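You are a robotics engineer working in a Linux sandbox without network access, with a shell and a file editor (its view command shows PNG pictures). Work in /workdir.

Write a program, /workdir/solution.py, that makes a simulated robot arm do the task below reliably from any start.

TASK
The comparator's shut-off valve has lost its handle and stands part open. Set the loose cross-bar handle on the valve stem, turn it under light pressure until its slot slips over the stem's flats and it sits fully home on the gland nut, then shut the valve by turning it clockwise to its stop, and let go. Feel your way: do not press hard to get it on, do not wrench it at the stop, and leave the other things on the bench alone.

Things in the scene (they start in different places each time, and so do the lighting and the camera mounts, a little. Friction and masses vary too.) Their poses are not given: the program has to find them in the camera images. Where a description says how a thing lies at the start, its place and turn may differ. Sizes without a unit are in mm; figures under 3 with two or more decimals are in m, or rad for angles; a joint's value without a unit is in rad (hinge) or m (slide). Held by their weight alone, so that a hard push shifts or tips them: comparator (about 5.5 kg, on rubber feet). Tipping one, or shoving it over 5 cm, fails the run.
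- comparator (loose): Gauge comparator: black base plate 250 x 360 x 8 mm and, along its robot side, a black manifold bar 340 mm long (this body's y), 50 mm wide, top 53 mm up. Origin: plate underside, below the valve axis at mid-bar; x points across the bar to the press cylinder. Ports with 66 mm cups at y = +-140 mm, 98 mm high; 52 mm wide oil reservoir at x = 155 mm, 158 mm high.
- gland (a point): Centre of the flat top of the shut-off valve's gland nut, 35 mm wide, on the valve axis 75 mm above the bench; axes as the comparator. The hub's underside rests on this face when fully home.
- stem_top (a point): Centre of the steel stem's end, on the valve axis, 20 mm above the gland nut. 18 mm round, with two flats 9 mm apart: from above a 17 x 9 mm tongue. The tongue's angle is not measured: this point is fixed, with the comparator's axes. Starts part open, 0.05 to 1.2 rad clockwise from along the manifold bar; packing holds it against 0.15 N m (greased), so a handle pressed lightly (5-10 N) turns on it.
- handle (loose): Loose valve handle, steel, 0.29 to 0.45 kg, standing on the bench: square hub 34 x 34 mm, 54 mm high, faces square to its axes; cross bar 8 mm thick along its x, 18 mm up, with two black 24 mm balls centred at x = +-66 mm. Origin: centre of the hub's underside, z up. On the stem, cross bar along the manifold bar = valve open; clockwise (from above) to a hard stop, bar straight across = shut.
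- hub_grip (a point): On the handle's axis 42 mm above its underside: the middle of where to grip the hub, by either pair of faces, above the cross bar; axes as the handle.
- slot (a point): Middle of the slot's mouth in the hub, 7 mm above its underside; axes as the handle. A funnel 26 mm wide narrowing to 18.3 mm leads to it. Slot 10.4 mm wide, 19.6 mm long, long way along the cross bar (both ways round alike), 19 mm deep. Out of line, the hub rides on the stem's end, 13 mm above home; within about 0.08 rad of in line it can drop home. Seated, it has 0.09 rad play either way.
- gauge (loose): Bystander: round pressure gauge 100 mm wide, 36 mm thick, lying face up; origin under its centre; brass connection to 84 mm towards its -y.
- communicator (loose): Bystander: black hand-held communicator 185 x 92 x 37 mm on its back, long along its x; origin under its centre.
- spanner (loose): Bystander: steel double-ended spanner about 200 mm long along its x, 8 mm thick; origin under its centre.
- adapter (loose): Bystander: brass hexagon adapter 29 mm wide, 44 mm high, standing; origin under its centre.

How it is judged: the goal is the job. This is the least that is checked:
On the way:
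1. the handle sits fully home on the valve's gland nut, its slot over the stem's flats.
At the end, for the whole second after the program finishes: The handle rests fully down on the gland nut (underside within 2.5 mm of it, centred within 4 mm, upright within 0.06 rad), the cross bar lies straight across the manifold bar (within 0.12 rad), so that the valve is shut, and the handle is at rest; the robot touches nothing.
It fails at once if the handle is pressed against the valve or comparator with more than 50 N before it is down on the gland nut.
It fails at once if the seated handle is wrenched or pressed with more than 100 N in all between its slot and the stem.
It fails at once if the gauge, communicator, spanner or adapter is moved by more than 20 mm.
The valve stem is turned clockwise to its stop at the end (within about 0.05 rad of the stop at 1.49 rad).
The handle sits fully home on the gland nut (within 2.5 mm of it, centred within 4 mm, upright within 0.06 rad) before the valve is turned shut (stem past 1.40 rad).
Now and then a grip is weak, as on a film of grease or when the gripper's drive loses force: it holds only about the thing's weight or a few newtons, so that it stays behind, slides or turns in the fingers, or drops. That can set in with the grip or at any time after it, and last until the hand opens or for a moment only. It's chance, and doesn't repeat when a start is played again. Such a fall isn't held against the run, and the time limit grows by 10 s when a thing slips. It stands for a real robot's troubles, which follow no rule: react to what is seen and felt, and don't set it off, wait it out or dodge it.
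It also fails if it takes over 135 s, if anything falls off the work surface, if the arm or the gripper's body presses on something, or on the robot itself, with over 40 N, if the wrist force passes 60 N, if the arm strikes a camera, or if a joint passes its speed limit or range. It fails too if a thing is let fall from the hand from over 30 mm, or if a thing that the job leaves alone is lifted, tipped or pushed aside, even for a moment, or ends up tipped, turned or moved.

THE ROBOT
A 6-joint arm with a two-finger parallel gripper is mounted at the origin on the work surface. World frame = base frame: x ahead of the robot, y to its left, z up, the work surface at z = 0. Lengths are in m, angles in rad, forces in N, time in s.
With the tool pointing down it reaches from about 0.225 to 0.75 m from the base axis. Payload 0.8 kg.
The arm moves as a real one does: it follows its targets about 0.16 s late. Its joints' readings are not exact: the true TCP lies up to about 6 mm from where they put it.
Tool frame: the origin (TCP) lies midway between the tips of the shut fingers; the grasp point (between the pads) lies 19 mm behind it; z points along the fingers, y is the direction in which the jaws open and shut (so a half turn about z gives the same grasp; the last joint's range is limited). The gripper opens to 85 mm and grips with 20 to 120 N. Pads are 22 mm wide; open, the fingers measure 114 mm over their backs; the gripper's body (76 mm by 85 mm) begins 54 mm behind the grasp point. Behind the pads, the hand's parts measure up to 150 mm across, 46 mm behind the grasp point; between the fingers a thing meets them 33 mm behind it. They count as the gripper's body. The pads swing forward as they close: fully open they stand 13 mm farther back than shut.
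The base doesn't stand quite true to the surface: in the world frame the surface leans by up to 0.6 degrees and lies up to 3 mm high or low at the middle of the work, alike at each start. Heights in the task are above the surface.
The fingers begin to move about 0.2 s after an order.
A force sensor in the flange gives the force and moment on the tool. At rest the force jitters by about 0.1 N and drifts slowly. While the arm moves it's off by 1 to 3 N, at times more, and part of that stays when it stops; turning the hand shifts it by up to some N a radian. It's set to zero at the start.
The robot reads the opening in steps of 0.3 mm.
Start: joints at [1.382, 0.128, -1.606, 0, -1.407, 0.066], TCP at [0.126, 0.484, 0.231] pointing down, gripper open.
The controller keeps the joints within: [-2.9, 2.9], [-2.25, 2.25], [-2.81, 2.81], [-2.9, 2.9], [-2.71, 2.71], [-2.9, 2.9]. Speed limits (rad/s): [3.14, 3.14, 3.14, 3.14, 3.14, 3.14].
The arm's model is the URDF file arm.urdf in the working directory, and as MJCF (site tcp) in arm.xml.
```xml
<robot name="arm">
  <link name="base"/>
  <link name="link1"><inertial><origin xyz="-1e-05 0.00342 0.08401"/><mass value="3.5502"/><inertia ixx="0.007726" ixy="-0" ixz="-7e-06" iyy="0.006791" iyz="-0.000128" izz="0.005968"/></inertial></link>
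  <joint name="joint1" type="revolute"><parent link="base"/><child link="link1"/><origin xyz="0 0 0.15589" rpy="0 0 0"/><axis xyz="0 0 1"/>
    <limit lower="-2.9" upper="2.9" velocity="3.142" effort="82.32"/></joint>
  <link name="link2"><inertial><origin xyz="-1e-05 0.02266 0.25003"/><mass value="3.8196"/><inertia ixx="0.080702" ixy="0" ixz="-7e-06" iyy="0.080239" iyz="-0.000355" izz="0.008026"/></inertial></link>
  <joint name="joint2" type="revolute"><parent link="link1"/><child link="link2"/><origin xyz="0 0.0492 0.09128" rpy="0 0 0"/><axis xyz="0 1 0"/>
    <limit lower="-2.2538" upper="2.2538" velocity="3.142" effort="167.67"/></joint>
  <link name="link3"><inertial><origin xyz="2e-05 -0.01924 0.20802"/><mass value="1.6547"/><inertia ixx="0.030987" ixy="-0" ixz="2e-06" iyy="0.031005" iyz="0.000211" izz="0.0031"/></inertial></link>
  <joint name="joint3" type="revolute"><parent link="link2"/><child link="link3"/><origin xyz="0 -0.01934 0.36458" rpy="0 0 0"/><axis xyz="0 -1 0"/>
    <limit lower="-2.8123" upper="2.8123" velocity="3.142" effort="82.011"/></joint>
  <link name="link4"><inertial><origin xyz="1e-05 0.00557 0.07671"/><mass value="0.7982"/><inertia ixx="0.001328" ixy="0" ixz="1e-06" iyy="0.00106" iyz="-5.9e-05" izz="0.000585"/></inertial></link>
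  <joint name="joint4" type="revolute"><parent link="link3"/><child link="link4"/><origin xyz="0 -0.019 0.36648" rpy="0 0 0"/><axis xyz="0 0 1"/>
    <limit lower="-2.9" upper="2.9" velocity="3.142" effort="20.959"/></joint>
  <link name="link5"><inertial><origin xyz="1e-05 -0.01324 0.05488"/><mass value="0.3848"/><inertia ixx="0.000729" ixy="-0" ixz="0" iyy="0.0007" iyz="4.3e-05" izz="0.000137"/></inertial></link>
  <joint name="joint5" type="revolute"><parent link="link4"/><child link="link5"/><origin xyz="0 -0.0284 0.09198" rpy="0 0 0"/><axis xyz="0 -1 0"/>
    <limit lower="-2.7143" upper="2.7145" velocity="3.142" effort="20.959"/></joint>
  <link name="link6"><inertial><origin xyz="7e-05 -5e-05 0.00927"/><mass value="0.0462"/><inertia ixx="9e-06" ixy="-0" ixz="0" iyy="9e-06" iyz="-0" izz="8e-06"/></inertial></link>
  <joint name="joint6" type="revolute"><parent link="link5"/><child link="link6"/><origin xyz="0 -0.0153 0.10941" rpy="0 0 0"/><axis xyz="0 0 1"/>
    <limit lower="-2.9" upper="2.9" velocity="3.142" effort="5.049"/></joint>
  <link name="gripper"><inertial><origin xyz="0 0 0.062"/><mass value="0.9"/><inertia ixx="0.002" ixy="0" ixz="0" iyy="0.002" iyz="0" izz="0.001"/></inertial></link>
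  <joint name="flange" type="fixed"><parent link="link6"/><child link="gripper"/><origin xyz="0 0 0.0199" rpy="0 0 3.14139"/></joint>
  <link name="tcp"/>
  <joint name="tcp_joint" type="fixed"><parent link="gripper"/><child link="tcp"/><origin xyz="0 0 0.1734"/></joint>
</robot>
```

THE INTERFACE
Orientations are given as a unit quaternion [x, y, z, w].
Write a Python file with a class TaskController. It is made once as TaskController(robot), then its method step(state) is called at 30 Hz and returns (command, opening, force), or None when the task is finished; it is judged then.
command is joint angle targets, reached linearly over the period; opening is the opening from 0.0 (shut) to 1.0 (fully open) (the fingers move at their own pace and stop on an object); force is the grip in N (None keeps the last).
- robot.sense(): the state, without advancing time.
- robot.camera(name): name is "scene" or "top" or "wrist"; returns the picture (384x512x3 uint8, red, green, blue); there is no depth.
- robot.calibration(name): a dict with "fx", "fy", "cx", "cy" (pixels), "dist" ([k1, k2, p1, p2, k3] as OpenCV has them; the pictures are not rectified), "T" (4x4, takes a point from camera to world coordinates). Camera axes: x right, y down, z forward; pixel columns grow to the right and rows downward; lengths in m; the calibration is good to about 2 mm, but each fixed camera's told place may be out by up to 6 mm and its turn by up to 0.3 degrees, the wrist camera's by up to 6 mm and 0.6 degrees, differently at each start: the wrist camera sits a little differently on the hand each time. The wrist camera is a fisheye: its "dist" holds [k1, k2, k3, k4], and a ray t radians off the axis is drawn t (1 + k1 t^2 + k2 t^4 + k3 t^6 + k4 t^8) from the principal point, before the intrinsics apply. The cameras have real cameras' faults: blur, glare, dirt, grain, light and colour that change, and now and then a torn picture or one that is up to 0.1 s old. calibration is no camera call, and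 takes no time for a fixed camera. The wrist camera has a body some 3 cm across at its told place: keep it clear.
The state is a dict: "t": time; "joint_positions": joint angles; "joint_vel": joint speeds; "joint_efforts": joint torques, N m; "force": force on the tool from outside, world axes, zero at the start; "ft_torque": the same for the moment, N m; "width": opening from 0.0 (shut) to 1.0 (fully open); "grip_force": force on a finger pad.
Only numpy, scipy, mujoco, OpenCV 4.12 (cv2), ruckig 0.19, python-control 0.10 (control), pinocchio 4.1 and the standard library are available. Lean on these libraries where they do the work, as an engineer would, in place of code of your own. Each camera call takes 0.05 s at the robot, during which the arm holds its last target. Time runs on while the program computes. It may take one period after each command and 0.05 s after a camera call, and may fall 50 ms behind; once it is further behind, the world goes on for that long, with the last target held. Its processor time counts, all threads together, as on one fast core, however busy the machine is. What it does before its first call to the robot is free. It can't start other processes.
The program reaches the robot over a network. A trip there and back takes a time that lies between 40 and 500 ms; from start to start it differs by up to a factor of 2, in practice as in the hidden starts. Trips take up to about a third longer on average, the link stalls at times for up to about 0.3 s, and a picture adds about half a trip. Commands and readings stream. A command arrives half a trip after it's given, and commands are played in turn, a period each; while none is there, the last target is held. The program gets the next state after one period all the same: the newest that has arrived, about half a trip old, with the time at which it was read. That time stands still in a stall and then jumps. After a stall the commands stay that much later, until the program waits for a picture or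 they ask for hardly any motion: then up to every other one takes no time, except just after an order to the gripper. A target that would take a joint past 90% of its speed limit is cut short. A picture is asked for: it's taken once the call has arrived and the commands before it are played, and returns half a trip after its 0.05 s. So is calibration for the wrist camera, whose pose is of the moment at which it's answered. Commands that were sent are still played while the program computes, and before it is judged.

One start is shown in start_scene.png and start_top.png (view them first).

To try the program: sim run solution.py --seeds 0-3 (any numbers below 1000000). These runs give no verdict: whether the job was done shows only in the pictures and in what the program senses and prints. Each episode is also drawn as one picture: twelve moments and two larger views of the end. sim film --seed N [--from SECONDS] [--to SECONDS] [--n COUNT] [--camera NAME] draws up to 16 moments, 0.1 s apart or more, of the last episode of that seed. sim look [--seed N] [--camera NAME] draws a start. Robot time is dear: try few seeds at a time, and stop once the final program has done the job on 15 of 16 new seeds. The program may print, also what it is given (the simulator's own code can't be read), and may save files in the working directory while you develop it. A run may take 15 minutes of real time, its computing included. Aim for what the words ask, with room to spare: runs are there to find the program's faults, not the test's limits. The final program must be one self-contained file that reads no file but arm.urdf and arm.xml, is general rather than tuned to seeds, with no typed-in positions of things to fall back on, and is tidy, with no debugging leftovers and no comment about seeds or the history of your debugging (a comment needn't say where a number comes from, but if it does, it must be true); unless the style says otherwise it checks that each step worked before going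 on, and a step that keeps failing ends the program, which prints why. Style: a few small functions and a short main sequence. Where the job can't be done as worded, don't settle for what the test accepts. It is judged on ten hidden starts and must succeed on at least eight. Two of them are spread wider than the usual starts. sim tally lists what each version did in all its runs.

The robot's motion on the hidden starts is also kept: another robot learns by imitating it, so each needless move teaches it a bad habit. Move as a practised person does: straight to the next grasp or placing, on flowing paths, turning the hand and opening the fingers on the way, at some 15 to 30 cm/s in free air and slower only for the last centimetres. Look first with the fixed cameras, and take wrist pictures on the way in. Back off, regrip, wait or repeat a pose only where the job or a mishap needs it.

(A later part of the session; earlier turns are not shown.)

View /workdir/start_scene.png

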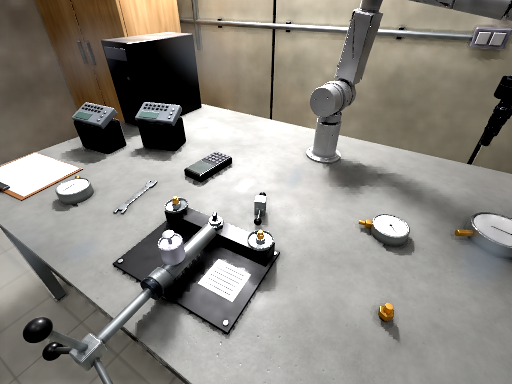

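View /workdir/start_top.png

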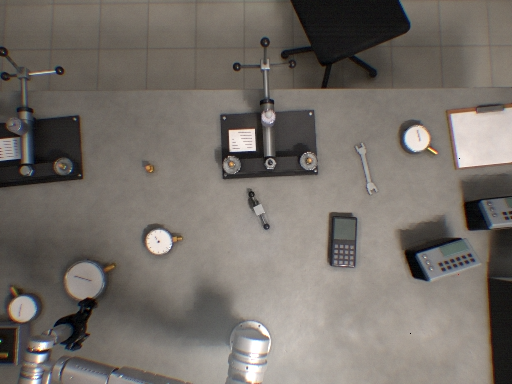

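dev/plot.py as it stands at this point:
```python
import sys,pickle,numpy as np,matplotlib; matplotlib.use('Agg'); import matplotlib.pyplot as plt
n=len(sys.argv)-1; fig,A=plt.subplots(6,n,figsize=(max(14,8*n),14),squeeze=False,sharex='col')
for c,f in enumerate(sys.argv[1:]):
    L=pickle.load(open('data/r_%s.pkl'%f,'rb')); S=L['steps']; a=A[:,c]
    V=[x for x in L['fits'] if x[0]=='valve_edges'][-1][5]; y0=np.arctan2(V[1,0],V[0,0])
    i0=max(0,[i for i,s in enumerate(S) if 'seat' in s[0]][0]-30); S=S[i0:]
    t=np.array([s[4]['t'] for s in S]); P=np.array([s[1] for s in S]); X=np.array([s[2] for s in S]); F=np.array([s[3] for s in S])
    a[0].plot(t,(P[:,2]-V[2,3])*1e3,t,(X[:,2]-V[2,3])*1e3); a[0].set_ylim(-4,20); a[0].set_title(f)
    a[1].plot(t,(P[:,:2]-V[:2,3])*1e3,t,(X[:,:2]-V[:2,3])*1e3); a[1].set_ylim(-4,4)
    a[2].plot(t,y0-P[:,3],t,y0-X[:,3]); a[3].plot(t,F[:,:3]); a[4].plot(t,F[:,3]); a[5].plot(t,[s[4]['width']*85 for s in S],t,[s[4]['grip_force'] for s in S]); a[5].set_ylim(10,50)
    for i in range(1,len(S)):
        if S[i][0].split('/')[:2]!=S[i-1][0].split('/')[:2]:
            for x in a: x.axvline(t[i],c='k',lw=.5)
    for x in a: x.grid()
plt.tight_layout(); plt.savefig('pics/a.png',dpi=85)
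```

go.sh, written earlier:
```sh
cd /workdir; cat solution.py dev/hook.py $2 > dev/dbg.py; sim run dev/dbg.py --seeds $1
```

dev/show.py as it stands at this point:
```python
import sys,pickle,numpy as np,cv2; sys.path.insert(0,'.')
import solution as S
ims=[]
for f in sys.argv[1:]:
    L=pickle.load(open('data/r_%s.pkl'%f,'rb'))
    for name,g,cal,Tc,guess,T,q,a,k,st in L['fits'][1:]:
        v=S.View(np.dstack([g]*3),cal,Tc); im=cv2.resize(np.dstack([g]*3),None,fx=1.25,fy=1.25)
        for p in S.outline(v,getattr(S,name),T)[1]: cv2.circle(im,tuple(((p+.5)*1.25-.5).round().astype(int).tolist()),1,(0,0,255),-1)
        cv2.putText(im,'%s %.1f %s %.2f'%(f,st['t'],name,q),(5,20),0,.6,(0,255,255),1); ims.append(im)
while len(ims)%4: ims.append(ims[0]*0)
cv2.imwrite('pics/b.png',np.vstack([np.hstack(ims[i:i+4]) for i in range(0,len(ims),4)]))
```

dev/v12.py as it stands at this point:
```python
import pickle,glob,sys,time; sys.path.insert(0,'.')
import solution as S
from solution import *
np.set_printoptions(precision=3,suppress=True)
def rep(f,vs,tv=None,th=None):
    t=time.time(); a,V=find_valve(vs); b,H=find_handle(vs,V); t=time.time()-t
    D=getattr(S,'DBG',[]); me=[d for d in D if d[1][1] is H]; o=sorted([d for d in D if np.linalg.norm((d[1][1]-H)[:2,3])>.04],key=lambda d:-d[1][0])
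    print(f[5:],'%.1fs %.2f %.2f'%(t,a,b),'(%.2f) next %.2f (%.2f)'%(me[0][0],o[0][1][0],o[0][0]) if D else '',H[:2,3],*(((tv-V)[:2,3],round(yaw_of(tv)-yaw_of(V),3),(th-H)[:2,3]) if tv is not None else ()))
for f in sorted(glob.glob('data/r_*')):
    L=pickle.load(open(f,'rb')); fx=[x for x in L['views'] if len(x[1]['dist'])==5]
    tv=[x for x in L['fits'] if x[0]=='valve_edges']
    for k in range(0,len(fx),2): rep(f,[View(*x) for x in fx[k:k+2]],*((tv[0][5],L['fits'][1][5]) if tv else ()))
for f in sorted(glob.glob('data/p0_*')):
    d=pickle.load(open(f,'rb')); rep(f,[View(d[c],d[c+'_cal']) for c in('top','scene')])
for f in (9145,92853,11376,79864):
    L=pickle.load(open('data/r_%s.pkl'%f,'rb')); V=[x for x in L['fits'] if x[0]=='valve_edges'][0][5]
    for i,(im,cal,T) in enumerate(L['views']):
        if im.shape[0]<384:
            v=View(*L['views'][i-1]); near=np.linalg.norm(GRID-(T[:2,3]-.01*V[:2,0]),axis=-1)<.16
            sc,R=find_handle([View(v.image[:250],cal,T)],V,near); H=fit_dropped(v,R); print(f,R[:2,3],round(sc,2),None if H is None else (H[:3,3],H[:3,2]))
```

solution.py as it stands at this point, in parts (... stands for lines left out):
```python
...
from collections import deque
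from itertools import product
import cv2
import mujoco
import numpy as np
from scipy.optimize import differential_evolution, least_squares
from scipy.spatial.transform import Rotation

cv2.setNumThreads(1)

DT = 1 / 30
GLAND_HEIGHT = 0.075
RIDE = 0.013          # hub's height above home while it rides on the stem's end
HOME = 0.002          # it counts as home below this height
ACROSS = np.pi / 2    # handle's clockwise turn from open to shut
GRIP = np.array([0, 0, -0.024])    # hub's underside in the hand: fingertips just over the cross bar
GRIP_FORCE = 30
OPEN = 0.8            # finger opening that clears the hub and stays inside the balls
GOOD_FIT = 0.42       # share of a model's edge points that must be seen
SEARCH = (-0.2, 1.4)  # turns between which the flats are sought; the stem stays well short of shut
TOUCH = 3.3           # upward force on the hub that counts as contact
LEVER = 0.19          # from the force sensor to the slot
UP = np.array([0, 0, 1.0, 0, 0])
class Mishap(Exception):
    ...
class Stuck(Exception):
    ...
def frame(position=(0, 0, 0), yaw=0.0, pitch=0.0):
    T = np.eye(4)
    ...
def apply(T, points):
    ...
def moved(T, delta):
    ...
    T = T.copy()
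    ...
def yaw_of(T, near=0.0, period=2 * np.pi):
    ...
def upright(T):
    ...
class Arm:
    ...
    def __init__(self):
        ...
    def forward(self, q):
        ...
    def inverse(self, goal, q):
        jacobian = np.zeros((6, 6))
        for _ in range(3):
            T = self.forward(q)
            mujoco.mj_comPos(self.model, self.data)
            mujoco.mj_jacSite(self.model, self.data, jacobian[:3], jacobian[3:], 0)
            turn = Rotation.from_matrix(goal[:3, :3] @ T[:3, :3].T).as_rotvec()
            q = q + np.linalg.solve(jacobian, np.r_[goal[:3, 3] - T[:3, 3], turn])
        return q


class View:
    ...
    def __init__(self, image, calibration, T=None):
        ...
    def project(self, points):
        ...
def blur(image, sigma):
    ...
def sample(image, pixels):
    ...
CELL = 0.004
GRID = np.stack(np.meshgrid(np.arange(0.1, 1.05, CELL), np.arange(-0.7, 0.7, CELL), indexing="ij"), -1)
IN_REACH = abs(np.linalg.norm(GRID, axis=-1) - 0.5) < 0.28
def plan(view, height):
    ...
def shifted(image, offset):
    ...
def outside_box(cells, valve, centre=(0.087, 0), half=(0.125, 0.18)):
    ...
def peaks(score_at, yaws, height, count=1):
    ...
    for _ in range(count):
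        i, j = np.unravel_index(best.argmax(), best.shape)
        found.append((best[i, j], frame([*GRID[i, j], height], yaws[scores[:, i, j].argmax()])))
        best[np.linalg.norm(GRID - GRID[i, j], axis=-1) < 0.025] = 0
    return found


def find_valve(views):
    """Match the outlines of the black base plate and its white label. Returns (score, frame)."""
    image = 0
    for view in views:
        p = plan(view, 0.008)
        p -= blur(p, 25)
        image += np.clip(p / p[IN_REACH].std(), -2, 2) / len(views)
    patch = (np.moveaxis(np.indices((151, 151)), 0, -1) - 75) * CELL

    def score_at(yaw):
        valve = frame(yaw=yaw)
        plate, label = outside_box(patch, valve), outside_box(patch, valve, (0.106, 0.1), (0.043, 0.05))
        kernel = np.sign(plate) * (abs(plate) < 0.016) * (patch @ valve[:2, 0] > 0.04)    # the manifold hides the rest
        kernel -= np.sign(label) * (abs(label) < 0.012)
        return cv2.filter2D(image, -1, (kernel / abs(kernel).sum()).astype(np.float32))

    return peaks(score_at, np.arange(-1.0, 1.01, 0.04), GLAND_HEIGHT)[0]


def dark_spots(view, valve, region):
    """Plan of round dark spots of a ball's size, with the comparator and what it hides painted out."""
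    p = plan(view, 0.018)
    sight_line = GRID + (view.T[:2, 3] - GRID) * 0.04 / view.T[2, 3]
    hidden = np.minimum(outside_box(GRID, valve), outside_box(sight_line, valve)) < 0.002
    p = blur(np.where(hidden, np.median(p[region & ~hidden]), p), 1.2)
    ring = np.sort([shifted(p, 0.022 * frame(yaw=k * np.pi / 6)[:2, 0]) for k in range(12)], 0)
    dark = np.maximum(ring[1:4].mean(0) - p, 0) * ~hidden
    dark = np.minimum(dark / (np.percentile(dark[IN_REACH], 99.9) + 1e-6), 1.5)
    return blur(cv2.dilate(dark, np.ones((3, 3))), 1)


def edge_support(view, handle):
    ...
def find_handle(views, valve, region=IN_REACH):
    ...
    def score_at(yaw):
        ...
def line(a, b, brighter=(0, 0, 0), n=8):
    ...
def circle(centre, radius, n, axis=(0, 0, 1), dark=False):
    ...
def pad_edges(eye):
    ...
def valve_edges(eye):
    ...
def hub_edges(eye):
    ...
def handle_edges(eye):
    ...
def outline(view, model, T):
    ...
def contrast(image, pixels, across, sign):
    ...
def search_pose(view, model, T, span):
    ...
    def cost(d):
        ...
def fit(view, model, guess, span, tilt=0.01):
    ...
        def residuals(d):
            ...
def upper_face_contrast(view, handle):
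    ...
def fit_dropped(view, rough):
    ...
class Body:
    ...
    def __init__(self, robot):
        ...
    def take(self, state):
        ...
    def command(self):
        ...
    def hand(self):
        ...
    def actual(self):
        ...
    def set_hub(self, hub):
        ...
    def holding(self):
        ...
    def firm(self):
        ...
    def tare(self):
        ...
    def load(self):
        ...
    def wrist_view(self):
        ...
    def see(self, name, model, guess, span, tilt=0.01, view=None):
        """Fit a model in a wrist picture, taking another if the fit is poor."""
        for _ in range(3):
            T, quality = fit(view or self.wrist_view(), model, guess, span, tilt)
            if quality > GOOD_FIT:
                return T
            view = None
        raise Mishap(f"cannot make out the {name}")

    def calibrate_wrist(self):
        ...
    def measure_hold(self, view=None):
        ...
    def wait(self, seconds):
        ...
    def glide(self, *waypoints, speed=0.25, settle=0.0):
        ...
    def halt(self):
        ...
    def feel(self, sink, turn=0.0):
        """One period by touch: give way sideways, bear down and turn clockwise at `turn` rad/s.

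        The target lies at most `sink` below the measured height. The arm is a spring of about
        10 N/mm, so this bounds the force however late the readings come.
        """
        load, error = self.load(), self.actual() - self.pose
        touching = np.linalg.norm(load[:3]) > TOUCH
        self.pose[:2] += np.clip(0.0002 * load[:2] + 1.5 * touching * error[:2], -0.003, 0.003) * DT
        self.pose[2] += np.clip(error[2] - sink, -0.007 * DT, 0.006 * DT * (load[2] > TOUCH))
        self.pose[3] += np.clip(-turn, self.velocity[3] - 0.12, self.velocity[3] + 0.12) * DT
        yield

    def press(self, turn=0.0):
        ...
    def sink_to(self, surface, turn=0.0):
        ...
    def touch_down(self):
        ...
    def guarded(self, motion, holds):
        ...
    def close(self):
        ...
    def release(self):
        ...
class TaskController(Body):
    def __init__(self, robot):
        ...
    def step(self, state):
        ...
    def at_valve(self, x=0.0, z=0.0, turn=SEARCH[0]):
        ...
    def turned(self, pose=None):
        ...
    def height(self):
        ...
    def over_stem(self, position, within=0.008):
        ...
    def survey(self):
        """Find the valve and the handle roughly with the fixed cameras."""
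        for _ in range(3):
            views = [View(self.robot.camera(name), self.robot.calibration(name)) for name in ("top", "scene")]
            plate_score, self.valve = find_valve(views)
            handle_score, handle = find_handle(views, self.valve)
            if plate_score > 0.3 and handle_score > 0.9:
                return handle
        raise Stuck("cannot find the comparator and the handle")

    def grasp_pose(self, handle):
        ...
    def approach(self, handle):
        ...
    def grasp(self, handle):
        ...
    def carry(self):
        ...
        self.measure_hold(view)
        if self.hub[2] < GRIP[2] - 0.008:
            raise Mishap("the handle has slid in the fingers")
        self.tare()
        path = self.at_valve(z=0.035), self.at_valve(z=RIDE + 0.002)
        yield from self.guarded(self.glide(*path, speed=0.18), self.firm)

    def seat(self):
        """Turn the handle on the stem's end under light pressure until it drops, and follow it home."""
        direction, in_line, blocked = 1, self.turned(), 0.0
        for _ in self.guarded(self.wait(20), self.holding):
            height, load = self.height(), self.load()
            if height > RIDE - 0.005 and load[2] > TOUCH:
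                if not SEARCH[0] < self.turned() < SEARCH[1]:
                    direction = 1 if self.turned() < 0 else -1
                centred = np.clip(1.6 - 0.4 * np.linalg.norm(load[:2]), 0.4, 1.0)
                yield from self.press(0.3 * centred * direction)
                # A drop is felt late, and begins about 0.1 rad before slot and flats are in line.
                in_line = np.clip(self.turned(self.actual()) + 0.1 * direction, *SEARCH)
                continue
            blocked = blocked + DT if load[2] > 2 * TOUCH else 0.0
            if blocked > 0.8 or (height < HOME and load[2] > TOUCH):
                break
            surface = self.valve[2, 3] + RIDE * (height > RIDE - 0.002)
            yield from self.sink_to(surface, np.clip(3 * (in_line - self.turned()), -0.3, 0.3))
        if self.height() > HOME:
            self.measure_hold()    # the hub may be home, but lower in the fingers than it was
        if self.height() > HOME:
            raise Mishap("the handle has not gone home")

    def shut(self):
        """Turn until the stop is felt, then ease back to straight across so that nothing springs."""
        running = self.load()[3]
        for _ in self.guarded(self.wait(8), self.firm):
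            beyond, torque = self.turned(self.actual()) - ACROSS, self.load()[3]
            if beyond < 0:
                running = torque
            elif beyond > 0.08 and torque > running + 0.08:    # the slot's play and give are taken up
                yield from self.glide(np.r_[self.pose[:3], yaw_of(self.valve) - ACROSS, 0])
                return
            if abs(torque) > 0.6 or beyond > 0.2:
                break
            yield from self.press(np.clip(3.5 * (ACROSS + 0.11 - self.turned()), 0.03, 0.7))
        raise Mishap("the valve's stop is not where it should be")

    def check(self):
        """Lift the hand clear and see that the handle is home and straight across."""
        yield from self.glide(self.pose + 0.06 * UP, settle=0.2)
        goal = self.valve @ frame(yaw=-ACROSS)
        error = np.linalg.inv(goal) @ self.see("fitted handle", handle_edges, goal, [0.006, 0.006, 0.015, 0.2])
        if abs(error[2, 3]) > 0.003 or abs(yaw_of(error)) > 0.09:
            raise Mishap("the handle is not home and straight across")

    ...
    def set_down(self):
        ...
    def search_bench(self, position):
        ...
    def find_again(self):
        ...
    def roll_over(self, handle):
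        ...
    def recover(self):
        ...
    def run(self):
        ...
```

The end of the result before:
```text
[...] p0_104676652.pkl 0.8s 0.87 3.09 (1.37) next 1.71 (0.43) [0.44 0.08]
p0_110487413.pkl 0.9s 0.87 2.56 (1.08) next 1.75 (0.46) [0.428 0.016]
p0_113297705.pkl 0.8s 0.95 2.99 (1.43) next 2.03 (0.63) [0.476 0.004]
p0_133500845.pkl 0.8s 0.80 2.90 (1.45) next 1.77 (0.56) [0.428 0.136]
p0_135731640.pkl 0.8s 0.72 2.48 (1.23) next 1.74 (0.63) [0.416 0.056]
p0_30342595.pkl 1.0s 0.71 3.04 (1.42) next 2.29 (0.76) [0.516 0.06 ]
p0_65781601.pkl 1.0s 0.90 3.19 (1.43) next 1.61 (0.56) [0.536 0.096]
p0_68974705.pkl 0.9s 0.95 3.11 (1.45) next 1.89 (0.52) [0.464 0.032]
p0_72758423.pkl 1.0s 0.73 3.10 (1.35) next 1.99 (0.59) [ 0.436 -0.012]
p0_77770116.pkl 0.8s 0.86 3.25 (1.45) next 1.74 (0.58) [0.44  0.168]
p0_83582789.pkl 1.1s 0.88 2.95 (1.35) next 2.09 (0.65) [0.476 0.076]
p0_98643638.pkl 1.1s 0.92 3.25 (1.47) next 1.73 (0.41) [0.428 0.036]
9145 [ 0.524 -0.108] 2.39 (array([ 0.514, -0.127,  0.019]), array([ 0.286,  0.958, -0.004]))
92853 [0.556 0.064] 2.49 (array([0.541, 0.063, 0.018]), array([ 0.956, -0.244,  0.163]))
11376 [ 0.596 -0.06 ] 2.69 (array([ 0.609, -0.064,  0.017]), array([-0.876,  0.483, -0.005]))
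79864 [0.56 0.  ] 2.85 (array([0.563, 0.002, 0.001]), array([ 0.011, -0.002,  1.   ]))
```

```bash
cd /workdir; python3 - <<'E'
import pickle
import solution as S
from solution import *
L=pickle.load(open('data/r_85183.pkl','rb')); fx=[x for x in L['views'] if len(x[1]['dist'])==5]
vs=[View(*x) for x in fx[:2]]; a,V=find_valve(vs); find_handle(vs,V)
for d in S.DBG: print(round(d[0],2),round(d[1][0],2),d[1][1][:2,3].round(3),round(yaw_of(d[1][1]),2),[round(edge_support(v,d[1][1]),2) for v in vs])
rows=[np.hstack([(plan(v,.018)-3)*100,dark_spots(v,V,IN_REACH)*170])[30:170][::-1].reshape(140,2,-1)[:,:,::-1][:,:,110:310].reshape(140,-1) for v in vs]
cv2.imwrite('pics/b.png',cv2.resize(np.vstack(rows).clip(0,255).astype('uint8'),None,fx=4,fy=4))
E
```

View /workdir/pics/b.png

```text
0.71 2.22 [ 0.376 -0.404] 2.04 [np.float64(0.64), np.float64(0.87)]
0.69 1.73 [0.192 0.548] 1.08 [np.float64(0.7), np.float64(0.34)]
0.64 1.8 [0.424 0.032] 0.9 [np.float64(0.53), np.float64(0.63)]
0.55 1.89 [ 0.312 -0.512] 3.12 [np.float64(0.63), np.float64(0.71)]
0.54 1.34 [ 0.76 -0.04] 0.12 [np.float64(0.29), np.float64(0.5)]
0.5 1.54 [ 0.352 -0.528] 2.46 [np.float64(0.43), np.float64(0.61)]
0.47 1.89 [ 0.4   -0.396] 2.04 [np.float64(0.58), np.float64(0.83)]
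0.47 1.79 [ 0.428 -0.412] 1.62 [np.float64(0.51), np.float64(0.81)]
0.46 1.38 [0.212 0.564] 1.32 [np.float64(0.53), np.float64(0.38)]
0.45 1.19 [ 0.292 -0.648] 2.88 [np.float64(0.51), np.float64(0.23)]
0.44 1.24 [ 0.776 -0.072] 0.3 [np.float64(0.37), np.float64(0.43)]
0.44 1.86 [ 0.376 -0.44 ] 2.52 [np.float64(0.69), np.float64(0.73)]
```

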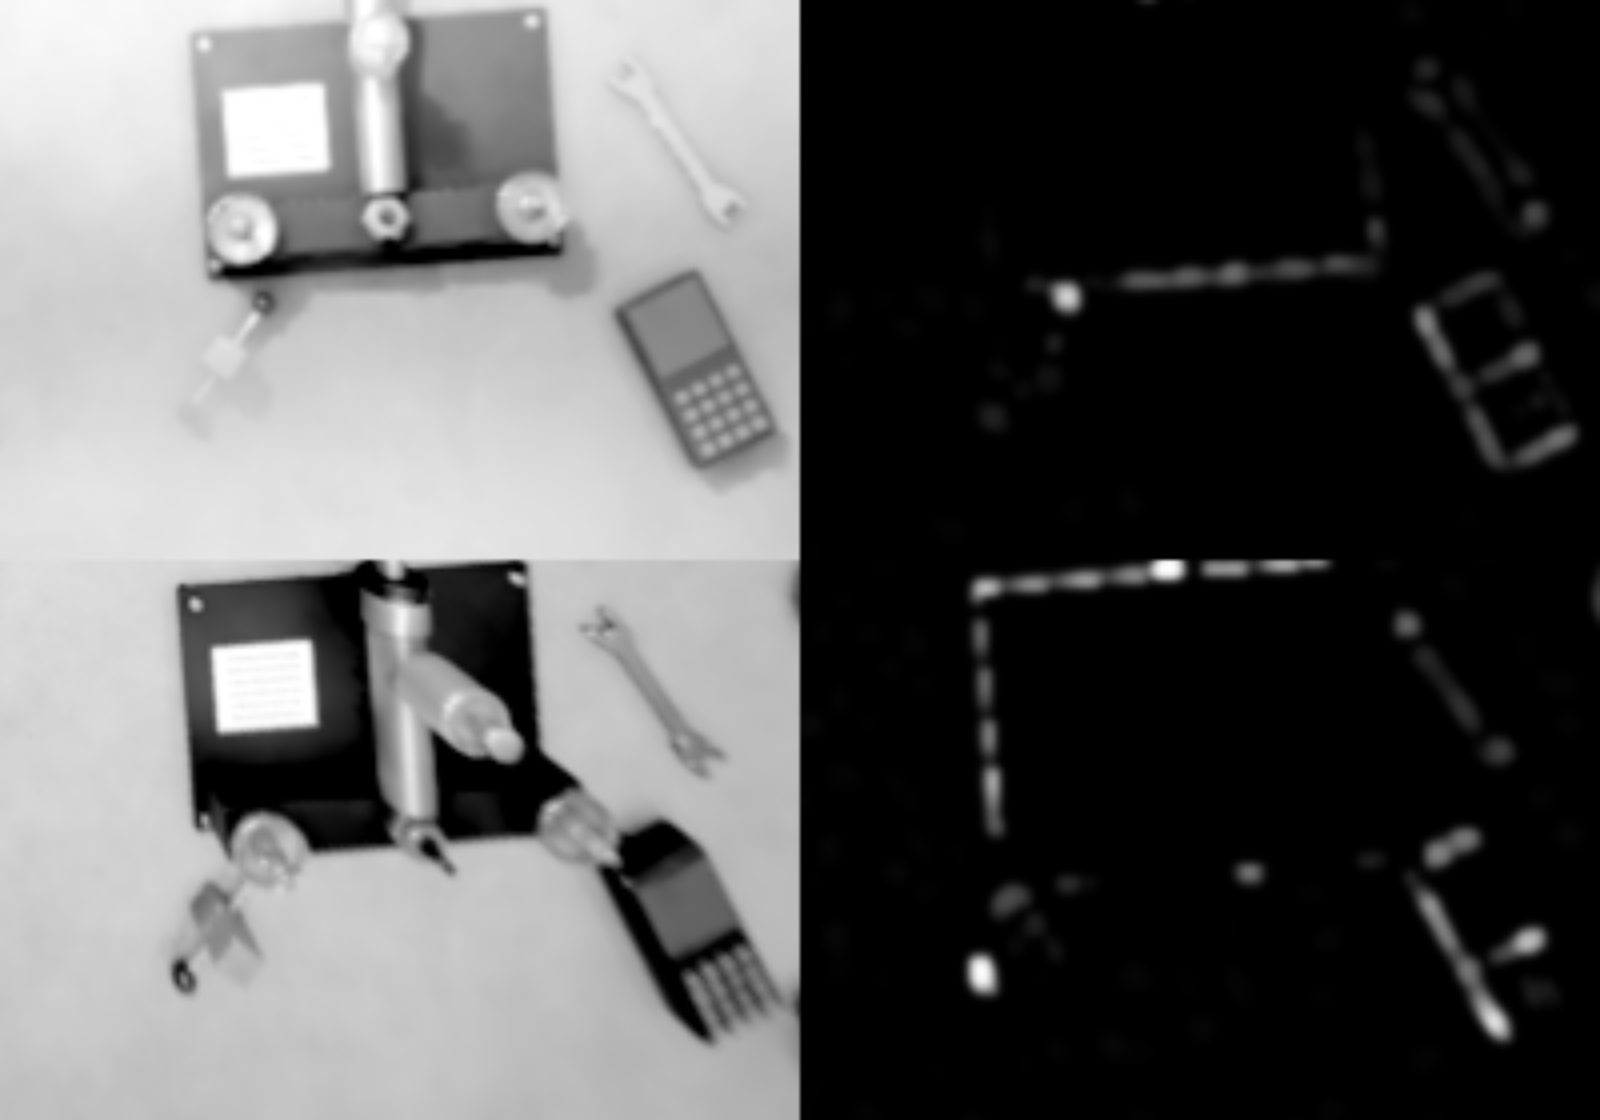

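```bash
cd /workdir; python3 - <<'E'
s=open('solution.py').read()
def between(a,b,new):
    global s
    i=s.index(a); j=s.index(b,i) if b else len(s); s=s[:i]+new+s[j:]
def rep(a,b):
    global s
    assert a in s,a
    s=s.replace(a,b)
between('def peaks','def find_valve','''def best_place(score_at, yaws, height):
    """The peak of the maps score_at(yaw) within reach, as (score, frame)."""
    scores = np.array([score_at(yaw) * IN_REACH for yaw in yaws])
    k, i, j = np.unravel_index(scores.argmax(), scores.shape)
    return scores[k, i, j], frame([*GRID[i, j], height], yaws[k])


''')
rep('peaks(score_at, np.arange(-1.0, 1.01, 0.04), GLAND_HEIGHT)[0]','best_place(score_at, np.arange(-1.0, 1.01, 0.04), GLAND_HEIGHT)')
between('def dark_spots','# ------','''def spots_and_clutter(view, valve, region):
    """Plans of round dark spots of a ball's size and of all that is not bare bench."""
    p = plan(view, 0.018)
    sight_line = GRID + (view.T[:2, 3] - GRID) * 0.04 / view.T[2, 3]
    hidden = np.minimum(outside_box(GRID, valve), outside_box(sight_line, valve)) < 0.002
    p = blur(np.where(hidden, np.median(p[region & ~hidden]), p), 1.2)    # paint the comparator out
    ring = np.sort([shifted(p, 0.022 * frame(yaw=k * np.pi / 6)[:2, 0]) for k in range(12)], 0)
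    dark = np.maximum(ring[1:3].mean(0) - p, 0) * ~hidden
    dark = np.minimum(dark / (np.percentile(dark[IN_REACH], 99.9) + 1e-6), 1.5)
    bench = cv2.medianBlur((40 * p).astype(np.uint8), 71) / np.float32(40)
    return blur(cv2.dilate(dark, np.ones((3, 3))), 1), blur(np.minimum(abs(p - bench) / 0.5, 1), 2.5)


def find_handle(views, valve, region=IN_REACH):
    """Look for two dark spots 132 mm apart with bare bench to either side. Returns (score, frame)."""
    spots, clutter = zip(*(spots_and_clutter(view, valve, region) for view in views))
    spots, clutter = (np.mean(spots, 0) + np.max(spots, 0)) / 2, np.min(clutter, 0)

    def score_at(yaw):
        side, ball = (frame(yaw=yaw)[:2, :2] * [0.04, 0.066]).T
        flanks = np.mean([shifted(clutter, a * side + b * ball) for a in (1, -1) for b in (0.8, -0.8)], 0)
        return (np.sqrt(shifted(spots, ball) * shifted(spots, -ball)) - flanks) * region

    return best_place(score_at, np.arange(0, np.pi, 0.06), 0.0)


''')
open('solution.py','w').write(s)
t=open('dev/v12.py').read()
i=t.index("    D=getattr"); j=t.index("H[:2,3],*")
t=t[:i]+"    o,O=find_handle(vs,V,IN_REACH&(np.linalg.norm(GRID-H[:2,3],axis=-1)>.04))\n    print(f[5:],'%.1fs %.2f %.2f next %.2f'%(t,a,b,o),O[:2,3],"+t[j:]
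open('dev/v12.py','w').write(t)
E
python3 dev/v12.py
```

```text
r_11376.pkl 1.3s 0.86 1.40 next 0.80 [0.54  0.324] [0.44  0.172] [-0.007 -0.008] 0.005 [-0.002 -0.007]
r_2089.pkl 1.2s 0.76 1.39 next 0.96 [0.516 0.244] [0.532 0.196] [ 0.003 -0.007] 0.021 [ 0.002 -0.002]
r_29198.pkl 1.2s 0.51 1.37 next 0.99 [ 0.524 -0.14 ] [ 0.468 -0.048] [ 0.002 -0.001] -0.007 [-0.002 -0.008]
r_51666.pkl 1.3s 0.80 1.44 next 0.91 [ 0.548 -0.02 ] [0.428 0.136] [-0.006 -0.004] -0.016 [-0.005 -0.007]
r_52739.pkl 1.2s 0.92 1.35 next 0.56 [0.496 0.124] [0.428 0.036] [ 0.002 -0.003] -0.01 [ 0.004 -0.004]
r_55240.pkl 1.2s 0.90 1.37 next 0.79 [0.604 0.168] [0.536 0.096] [-0.005 -0.007] 0.002 [-0.003 -0.007]
r_55486.pkl 1.3s 0.88 1.33 next 0.83 [0.552 0.1  ] [0.444 0.08 ] [ 0.002 -0.005] 0.006 [-0.002 -0.001]
r_58994.pkl 1.0s 0.85 1.35 next 0.60 [ 0.604 -0.052] [ 0.468 -0.064] [-0.002 -0.002] 0.012 [-0.002 -0.007]
r_59061.pkl 0.9s 0.72 1.38 next 0.75 [0.616 0.032] [0.516 0.06 ] [-0.007 -0.003] -0.011 [-0.002 -0.006]
r_68928.pkl 0.9s 0.93 1.37 next 0.67 [ 0.576 -0.028] [0.464 0.032] [-0.003 -0.002] -0.026 [ 0.    -0.003]
r_70112.pkl 1.0s 0.87 1.29 next 0.73 [0.548 0.016] [0.476 0.076] [ 0.004 -0.004] -0.009 [ 0.006 -0.008]
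r_7591.pkl 1.0s 0.74 1.26 next 1.01 [0.612 0.208] [0.5  0.18] [-0.005 -0.006] -0.002 [-0.   -0.01]
r_78515.pkl 1.2s 0.91 1.30 next 0.69 [ 0.504 -0.272] [ 0.476 -0.152] [-0.002  0.001] -0.024 [-0.006 -0.003]
r_79864.pkl 0.9s 0.80 1.33 next 0.66 [0.58 0.04] [0.548 0.08 ] [-0.003 -0.008] -0.015 [ 0.004 -0.011]
r_84092.pkl 1.1s 0.98 1.14 next 0.88 [ 0.504 -0.128] [ 0.408 -0.144] [ 0.003 -0.001] -0.028 [ 0.004 -0.007]
r_85183.pkl 1.2s 0.92 0.91 next 0.67 [0.192 0.544] [0.424 0.032]
r_85183.pkl 0.9s 0.86 0.86 next 0.68 [0.54  0.028] [0.424 0.032]
r_85183.pkl 1.0s 0.88 0.79 next 0.69 [0.428 0.036] [0.192 0.544]
r_9145.pkl 1.0s 0.73 1.31 next 0.76 [0.656 0.032] [0.416 0.056] [ 0.002 -0.006] 0.005 [ 0.005 -0.004]
r_92853.pkl 1.2s 0.90 1.41 next 0.76 [ 0.548 -0.024] [0.476 0.004] [-0.003 -0.007] 0.003 [-0.001 -0.011]
r_94920.pkl 1.3s 0.80 1.06 next 0.73 [0.568 0.016] [0.544 0.068] [-0.001 -0.007] -0.012 [ 0.005 -0.009]
r_95340.pkl 1.2s 0.87 1.26 next 0.79 [ 0.492 -0.228] [ 0.392 -0.172] [-0.002 -0.003] -0.018 [-0.009 -0.011]
r_99870.pkl 1.2s 0.99 1.25 next 0.82 [0.548 0.012] [ 0.516 -0.088] [ 0.004 -0.012] 0.009 [-0.001 -0.009]
p0_101661912.pkl 1.2s 0.93 1.28 next 0.62 [ 0.556 -0.164] [ 0.476 -0.152]
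p0_103186626.pkl 1.2s 0.87 1.25 next 0.78 [ 0.492 -0.228] [ 0.392 -0.172]
p0_104676652.pkl 1.2s 0.87 1.33 next 0.87 [0.552 0.1  ] [0.444 0.08 ]
p0_110487413.pkl 1.2s 0.87 1.21 next 0.82 [0.516 0.344] [0.428 0.016]
p0_113297705.pkl 1.2s 0.95 1.40 next 0.75 [ 0.548 -0.024] [0.476 0.004]
p0_133500845.pkl 1.2s 0.80 1.44 next 0.83 [ 0.548 -0.02 ] [0.428 0.136]
p0_135731640.pkl 1.2s 0.72 1.34 next 0.69 [0.656 0.032] [0.416 0.056]
p0_30342595.pkl 1.2s 0.71 1.38 next 0.80 [0.616 0.032] [0.516 0.06 ]
p0_65781601.pkl 1.2s 0.90 1.37 next 0.81 [0.604 0.168] [0.536 0.096]
p0_68974705.pkl 1.2s 0.95 1.37 next 0.72 [0.204 0.556] [0.464 0.032]
p0_72758423.pkl 0.9s 0.73 1.31 next 0.75 [0.564 0.012] [ 0.436 -0.012]
p0_77770116.pkl 1.1s 0.86 1.39 next 0.73 [0.54  0.324] [0.44  0.172]
p0_83582789.pkl 0.9s 0.88 1.26 next 0.70 [0.548 0.016] [0.476 0.076]
p0_98643638.pkl 1.2s 0.92 1.35 next 0.58 [0.5   0.012] [0.428 0.036]
9145 [ 0.524 -0.108] 1.43 (array([ 0.514, -0.127,  0.019]), array([ 0.286,  0.958, -0.003]))
92853 [0.56  0.064] 1.3 (array([0.541, 0.063, 0.018]), array([ 0.956, -0.243,  0.163]))
11376 [ 0.596 -0.06 ] 1.43 (array([ 0.609, -0.064,  0.017]), array([-0.876,  0.483, -0.005]))
79864 [0.56 0.  ] 1.34 (array([0.563, 0.002, 0.001]), array([ 0.011, -0.002,  1.   ]))
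```

```bash
cd /workdir; python3 - <<'E'
s=open('solution.py').read()
def between(a,b,new):
    global s
    i=s.index(a); j=s.index(b,i) if b else len(s); s=s[:i]+new+s[j:]
def rep(a,b):
    global s
    assert a in s,a
    s=s.replace(a,b)
rep('valve)) < 0.002','valve)) < 0.006')
rep('def find_handle(views, valve, region=IN_REACH)','def find_handle(views, valve, region)')
rep('''        for _ in range(3):
            views =''','''        clear_of_hand = IN_REACH & (np.linalg.norm(GRID - self.pose[:2], axis=-1) > 0.2)
        for _ in range(3):
            views =''')
rep('find_handle(views, self.valve)','find_handle(views, self.valve, clear_of_hand)')
rep('handle_score > 0.9','handle_score > 0.6')
rep('HOME = 0.002          # it counts as home below this height\n','HOME = 0.003          # how far the felt home may lie from the seen one\n')
between('    def seat(self):','    def shut(self):','''    def seat(self):
        """Turn the handle on the stem's end under light pressure until it drops, and follow it home."""
        direction, in_line, home, blocked = 1, self.turned(), HOME, 0.0
        for _ in self.guarded(self.wait(20), self.holding):
            height, load = self.height(), self.load()
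            if height > RIDE - 0.005 and load[2] > TOUCH:
                if not SEARCH[0] < self.turned() < SEARCH[1]:
                    direction = 1 if self.turned() < 0 else -1
                centred = np.clip(1.5 - 0.5 * np.linalg.norm(load[:2]), 0.4, 1.0)
                yield from self.press(0.3 * centred * direction)
                # A drop is felt late, and begins about 0.1 rad before slot and flats are in line.
                in_line = np.clip(self.turned(self.actual()) + 0.1 * direction, *SEARCH)
                home = max(HOME, height - RIDE + HOME)
                continue
            blocked = blocked + DT if load[2] > 1.5 * TOUCH else 0.0
            if blocked and height < home:
                return
            if blocked > 1.0:
                break
            surface = self.valve[2, 3] + RIDE * (height > RIDE - 0.002)
            yield from self.sink_to(surface, np.clip(3 * (in_line - self.turned()), -0.3, 0.3))
        self.measure_hold()    # the hub may be home, but lower in the fingers than it was
        if self.height() > HOME:
            raise Mishap("the handle has not gone home")

''')
rep('0.0002 * load[:2]','0.0003 * load[:2]')
rep('abs(error[2, 3]) > 0.003','abs(error[2, 3]) > 0.004')
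rep('about 7 N','about 8 N')
open('solution.py','w').write(s)
t=open('dev/v12.py').read()
t=t.replace('find_handle(vs,V);','find_handle(vs,V,REG);').replace('IN_REACH&(','REG&(').replace('def rep','REG=IN_REACH&(np.linalg.norm(GRID-[.126,.484],axis=-1)>.2)\ndef rep')
open('dev/v12.py','w').write(t)
E
python3 dev/v12.py | cut -c1-100; for s in 22 27 7; do bash dev/go.sh $s | cut -c1-130 | grep -v -e pad_edges -e printed -e drawn; done;  python3 dev/plot.py 85183 7591 52739
```

View /workdir/pics/a.png

```text
r_11376.pkl 1.2s 0.86 1.40 next 0.80 [0.54  0.324] [0.44  0.172] [-0.007 -0.008] 0.005 [-0.002 -0.00
r_2089.pkl 1.2s 0.76 1.39 next 0.96 [0.516 0.244] [0.532 0.196] [ 0.003 -0.007] 0.021 [ 0.002 -0.002
r_29198.pkl 1.1s 0.51 1.37 next 0.96 [ 0.52 -0.14] [ 0.468 -0.048] [ 0.002 -0.001] -0.007 [-0.002 -0
r_51666.pkl 1.2s 0.80 1.44 next 0.80 [0.388 0.24 ] [0.428 0.136] [-0.006 -0.004] -0.016 [-0.005 -0.0
r_52739.pkl 1.1s 0.92 1.36 next 0.50 [0.5   0.144] [0.428 0.036] [ 0.002 -0.003] -0.01 [ 0.004 -0.00
r_55240.pkl 1.1s 0.90 1.36 next 0.32 [0.572 0.076] [0.536 0.096] [-0.005 -0.007] 0.002 [-0.003 -0.00
r_55486.pkl 1.3s 0.88 1.33 next 0.88 [0.548 0.096] [0.444 0.08 ] [ 0.002 -0.005] 0.006 [-0.002 -0.00
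r_58994.pkl 1.2s 0.85 1.35 next 0.42 [0.552 0.364] [ 0.468 -0.064] [-0.002 -0.002] 0.012 [-0.002 -0.
r_59061.pkl 1.2s 0.72 1.38 next 0.71 [ 0.376 -0.4  ] [0.516 0.06 ] [-0.007 -0.003] -0.011 [-0.002 -0
r_68928.pkl 1.3s 0.93 1.37 next 0.49 [ 0.572 -0.028] [0.464 0.032] [-0.003 -0.002] -0.026 [ 0.    -0
r_70112.pkl 1.3s 0.87 1.28 next 0.48 [0.66  0.364] [0.476 0.076] [ 0.004 -0.004] -0.009 [ 0.006 -0.0
r_7591.pkl 1.2s 0.74 1.26 next 1.01 [0.4   0.252] [0.5  0.18] [-0.005 -0.006] -0.002 [-0.   -0.01]
r_78515.pkl 1.2s 0.91 1.32 next 0.70 [ 0.504 -0.272] [ 0.476 -0.152] [-0.002  0.001] -0.024 [-0.006 
r_79864.pkl 1.2s 0.80 1.33 next 0.51 [ 0.564 -0.036] [0.548 0.08 ] [-0.003 -0.008] -0.015 [ 0.004 -0
r_84092.pkl 0.9s 0.98 1.17 next 0.87 [ 0.504 -0.128] [ 0.408 -0.144] [ 0.003 -0.001] -0.028 [ 0.004 
r_85183.pkl 1.0s 0.92 0.98 next 0.53 [ 0.488 -0.072] [0.424 0.032]
r_85183.pkl 0.9s 0.86 0.94 next 0.62 [0.54  0.032] [0.424 0.032]
r_85183.pkl 0.9s 0.88 0.89 next 0.63 [0.544 0.032] [0.424 0.032]
r_9145.pkl 1.1s 0.73 1.32 next 0.65 [ 0.368 -0.324] [0.416 0.056] [ 0.002 -0.006] 0.005 [ 0.005 -0.0
r_92853.pkl 0.9s 0.90 1.41 next 0.61 [ 0.496 -0.036] [0.476 0.004] [-0.003 -0.007] 0.003 [-0.001 -0.
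r_94920.pkl 1.1s 0.80 1.11 next 0.65 [0.568 0.016] [0.544 0.064] [-0.001 -0.007] -0.012 [ 0.005 -0.0
r_95340.pkl 1.2s 0.87 1.26 next 0.59 [ 0.488 -0.228] [ 0.392 -0.176] [-0.002 -0.003] -0.018 [-0.009 
r_99870.pkl 0.9s 0.99 1.23 next 0.62 [0.544 0.012] [ 0.516 -0.088] [ 0.004 -0.012] 0.009 [-0.001 -0.
p0_101661912.pkl 1.0s 0.93 1.30 next 0.60 [ 0.556 -0.164] [ 0.476 -0.152]
p0_103186626.pkl 0.9s 0.87 1.25 next 0.58 [ 0.488 -0.228] [ 0.392 -0.172]
p0_104676652.pkl 1.1s 0.87 1.33 next 0.91 [0.548 0.096] [0.444 0.08 ]
p0_110487413.pkl 0.9s 0.87 1.21 next 0.82 [0.516 0.344] [0.428 0.016]
p0_113297705.pkl 0.9s 0.95 1.41 next 0.60 [ 0.496 -0.036] [0.476 0.004]
p0_133500845.pkl 0.9s 0.80 1.44 next 0.80 [0.388 0.24 ] [0.428 0.136]
p0_135731640.pkl 1.1s 0.72 1.36 next 0.67 [ 0.368 -0.324] [0.416 0.056]
p0_30342595.pkl 1.1s 0.71 1.39 next 0.66 [0.608 0.04 ] [0.516 0.06 ]
p0_65781601.pkl 0.9s 0.90 1.36 next 0.36 [0.604 0.168] [0.536 0.096]
p0_68974705.pkl 0.9s 0.95 1.37 next 0.53 [ 0.572 -0.028] [0.464 0.032]
p0_72758423.pkl 0.9s 0.73 1.31 next 0.63 [ 0.576 -0.024] [ 0.436 -0.012]
p0_77770116.pkl 0.9s 0.86 1.39 next 0.73 [0.54  0.324] [0.44  0.172]
p0_83582789.pkl 0.9s 0.88 1.26 next 0.47 [0.66  0.364] [0.476 0.076]
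p0_98643638.pkl 1.0s 0.92 1.37 next 0.51 [0.5   0.144] [0.428 0.036]
9145 [ 0.524 -0.108] 1.43 (array([ 0.514, -0.127,  0.019]), array([ 0.286,  0.958, -0.003]))
92853 [0.556 0.064] 1.36 (array([0.541, 0.063, 0.018]), array([ 0.956, -0.244,  0.163]))
11376 [ 0.596 -0.06 ] 1.43 (array([ 0.609, -0.064,  0.017]), array([-0.876,  0.483, -0.005]))
79864 [0.56 0.  ] 1.4 (array([0.563, 0.002, 0.001]), array([ 0.011, -0.002,  1.   ]))
seed 22: ran (29.28 s, 0.62 s of it while the program computed)
  peaks (forces smoothed over 0.04 s; joint_speed as a share of its limit): {'wrist_N': 12.83, 'joint_speed': 0.27}
    6.9 handle_edges q 0.64 [420.2  28.    1.4] [ 0.98   0.    -0.013] d [-3.8 -4.   1.4]
    11.6 valve_edges q 0.80 [ 551.5 -128.2   78.4] [ 0.08   0.006 -0.003] d [ 3.5 -4.2  3.4]
    11.6 handle_edges q 0.81 [ 478.7 -128.6  120.9] [ 0.287  0.007 -0.003] d [ 0.5  0.5 13. ]
    27.6 handle_edges q 0.77 [ 551.3 -128.1   78.2] [-1.486 -0.006 -0.006] d [-0.2  0.1 -0.3]
    The handle is home and the valve is shut.
    /workdir/data/r_85183.pkl hub [  0.6   0.3 -23. ]
1 run
seed 27: ran (30.57 s, 0.71 s of it while the program computed)
  peaks (forces smoothed over 0.04 s; joint_speed as a share of its limit): {'wrist_N': 7.08, 'joint_speed': 0.42}
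    5.4 handle_edges q 0.69 [499.6 170.1   2.1] [ 1.342 -0.006 -0.013] d [-0.4 -9.9  2.1]
    9.7 valve_edges q 0.81 [658.9  61.9  79.7] [-0.082  0.004 -0.007] d [-5.1 -6.1  4.7]
    9.7 handle_edges q 0.81 [594.6  74.  121. ] [ 0.133  0.021 -0.012] d [ 0.6  0.2 13.1]
    29.0 handle_edges q 0.71 [657.2  62.4  79.1] [-1.643 -0.007 -0.013] d [-1.8  0.5 -0.6]
    The handle is home and the valve is shut.
    /workdir/data/r_7591.pkl hub [  0.6   0.1 -22.9]
1 run
seed 7: ran (48.13 s, 2.4 s of it while the program computed)
  peaks (forces smoothed over 0.04 s; joint_speed as a share of its limit): {'wrist_N': 8.0, 'joint_speed': 0.29}
    6.2 handle_edges q 0.68 [431.9  32.2   1.6] [ 2.923 -0.     0.009] d [ 3.9 -3.8  1.6]
    10.4 valve_edges q 0.76 [594.1 105.6  78.8] [-0.129  0.014 -0.004] d [ 2.1 -2.4  3.8]
    10.4 handle_edges q 0.80 [522.2 116.2 120.6] [0.08  0.018 0.006] d [-0.1  0.2 12.6]
    32.3 handle_edges q 0.34 [589.9 107.8  92. ] [-0.589 -0.019  0.021] d [-4.7  3.4 13. ]
    33.1 handle_edges q 0.33 [589.6 108.   90.9] [-0.582 -0.018 -0.005] d [-5.   3.5 12. ]
    33.9 handle_edges q 0.34 [588.4 107.5  88.9] [-0.589  0.003 -0.01 ] d [-6.2  3.1  9.9]
    At 33.9 s: cannot make out the held handle.
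    36.5 handle_edges q 0.16 [613.9 102.3  75.7] [-0.669 -0.021 -0.009] d [19.2 -2.3 -9.6]
    36.5 handle_edges q 0.20 [593.  104.7  93.6] [0.764 1.443 1.377] d [ 12.4 -11.3  -8.7]
    36.5 handle_edges q 0.16 [624.1  93.6  92.6] [ 0.403 -1.533 -0.984] d [15.5  0.3 -9.7]
    36.5 handle_edges q 0.15 [605.4 103.8 141.5] [ 2.292 -0.008  3.102] d [10.8 -0.8  2.2]
    39.0 handle_edges q 0.24 [561.4 106.2  16.9] [ 3.014  0.019 -0.013] d [21.4  2.2 16.9]
    39.0 handle_edges q 0.22 [575.9 102.8  31.8] [ 2.038  1.517 -0.936] d [18.1  1.4 14.8]
    39.0 handle_edges q 0.17 [531.1 122.8  20.4] [-2.14  -1.505 -1.372] d [ 9.  16.3  3.4]
    39.0 handle_edges q 0.28 [561.  104.5  62.1] [-0.135  0.101  3.12 ] d [21.   0.5  8.1]
    Giving up: cannot find the comparator and the handle.
    /workdir/data/r_52739.pkl hub [  0.   0. -24.]
1 run
```

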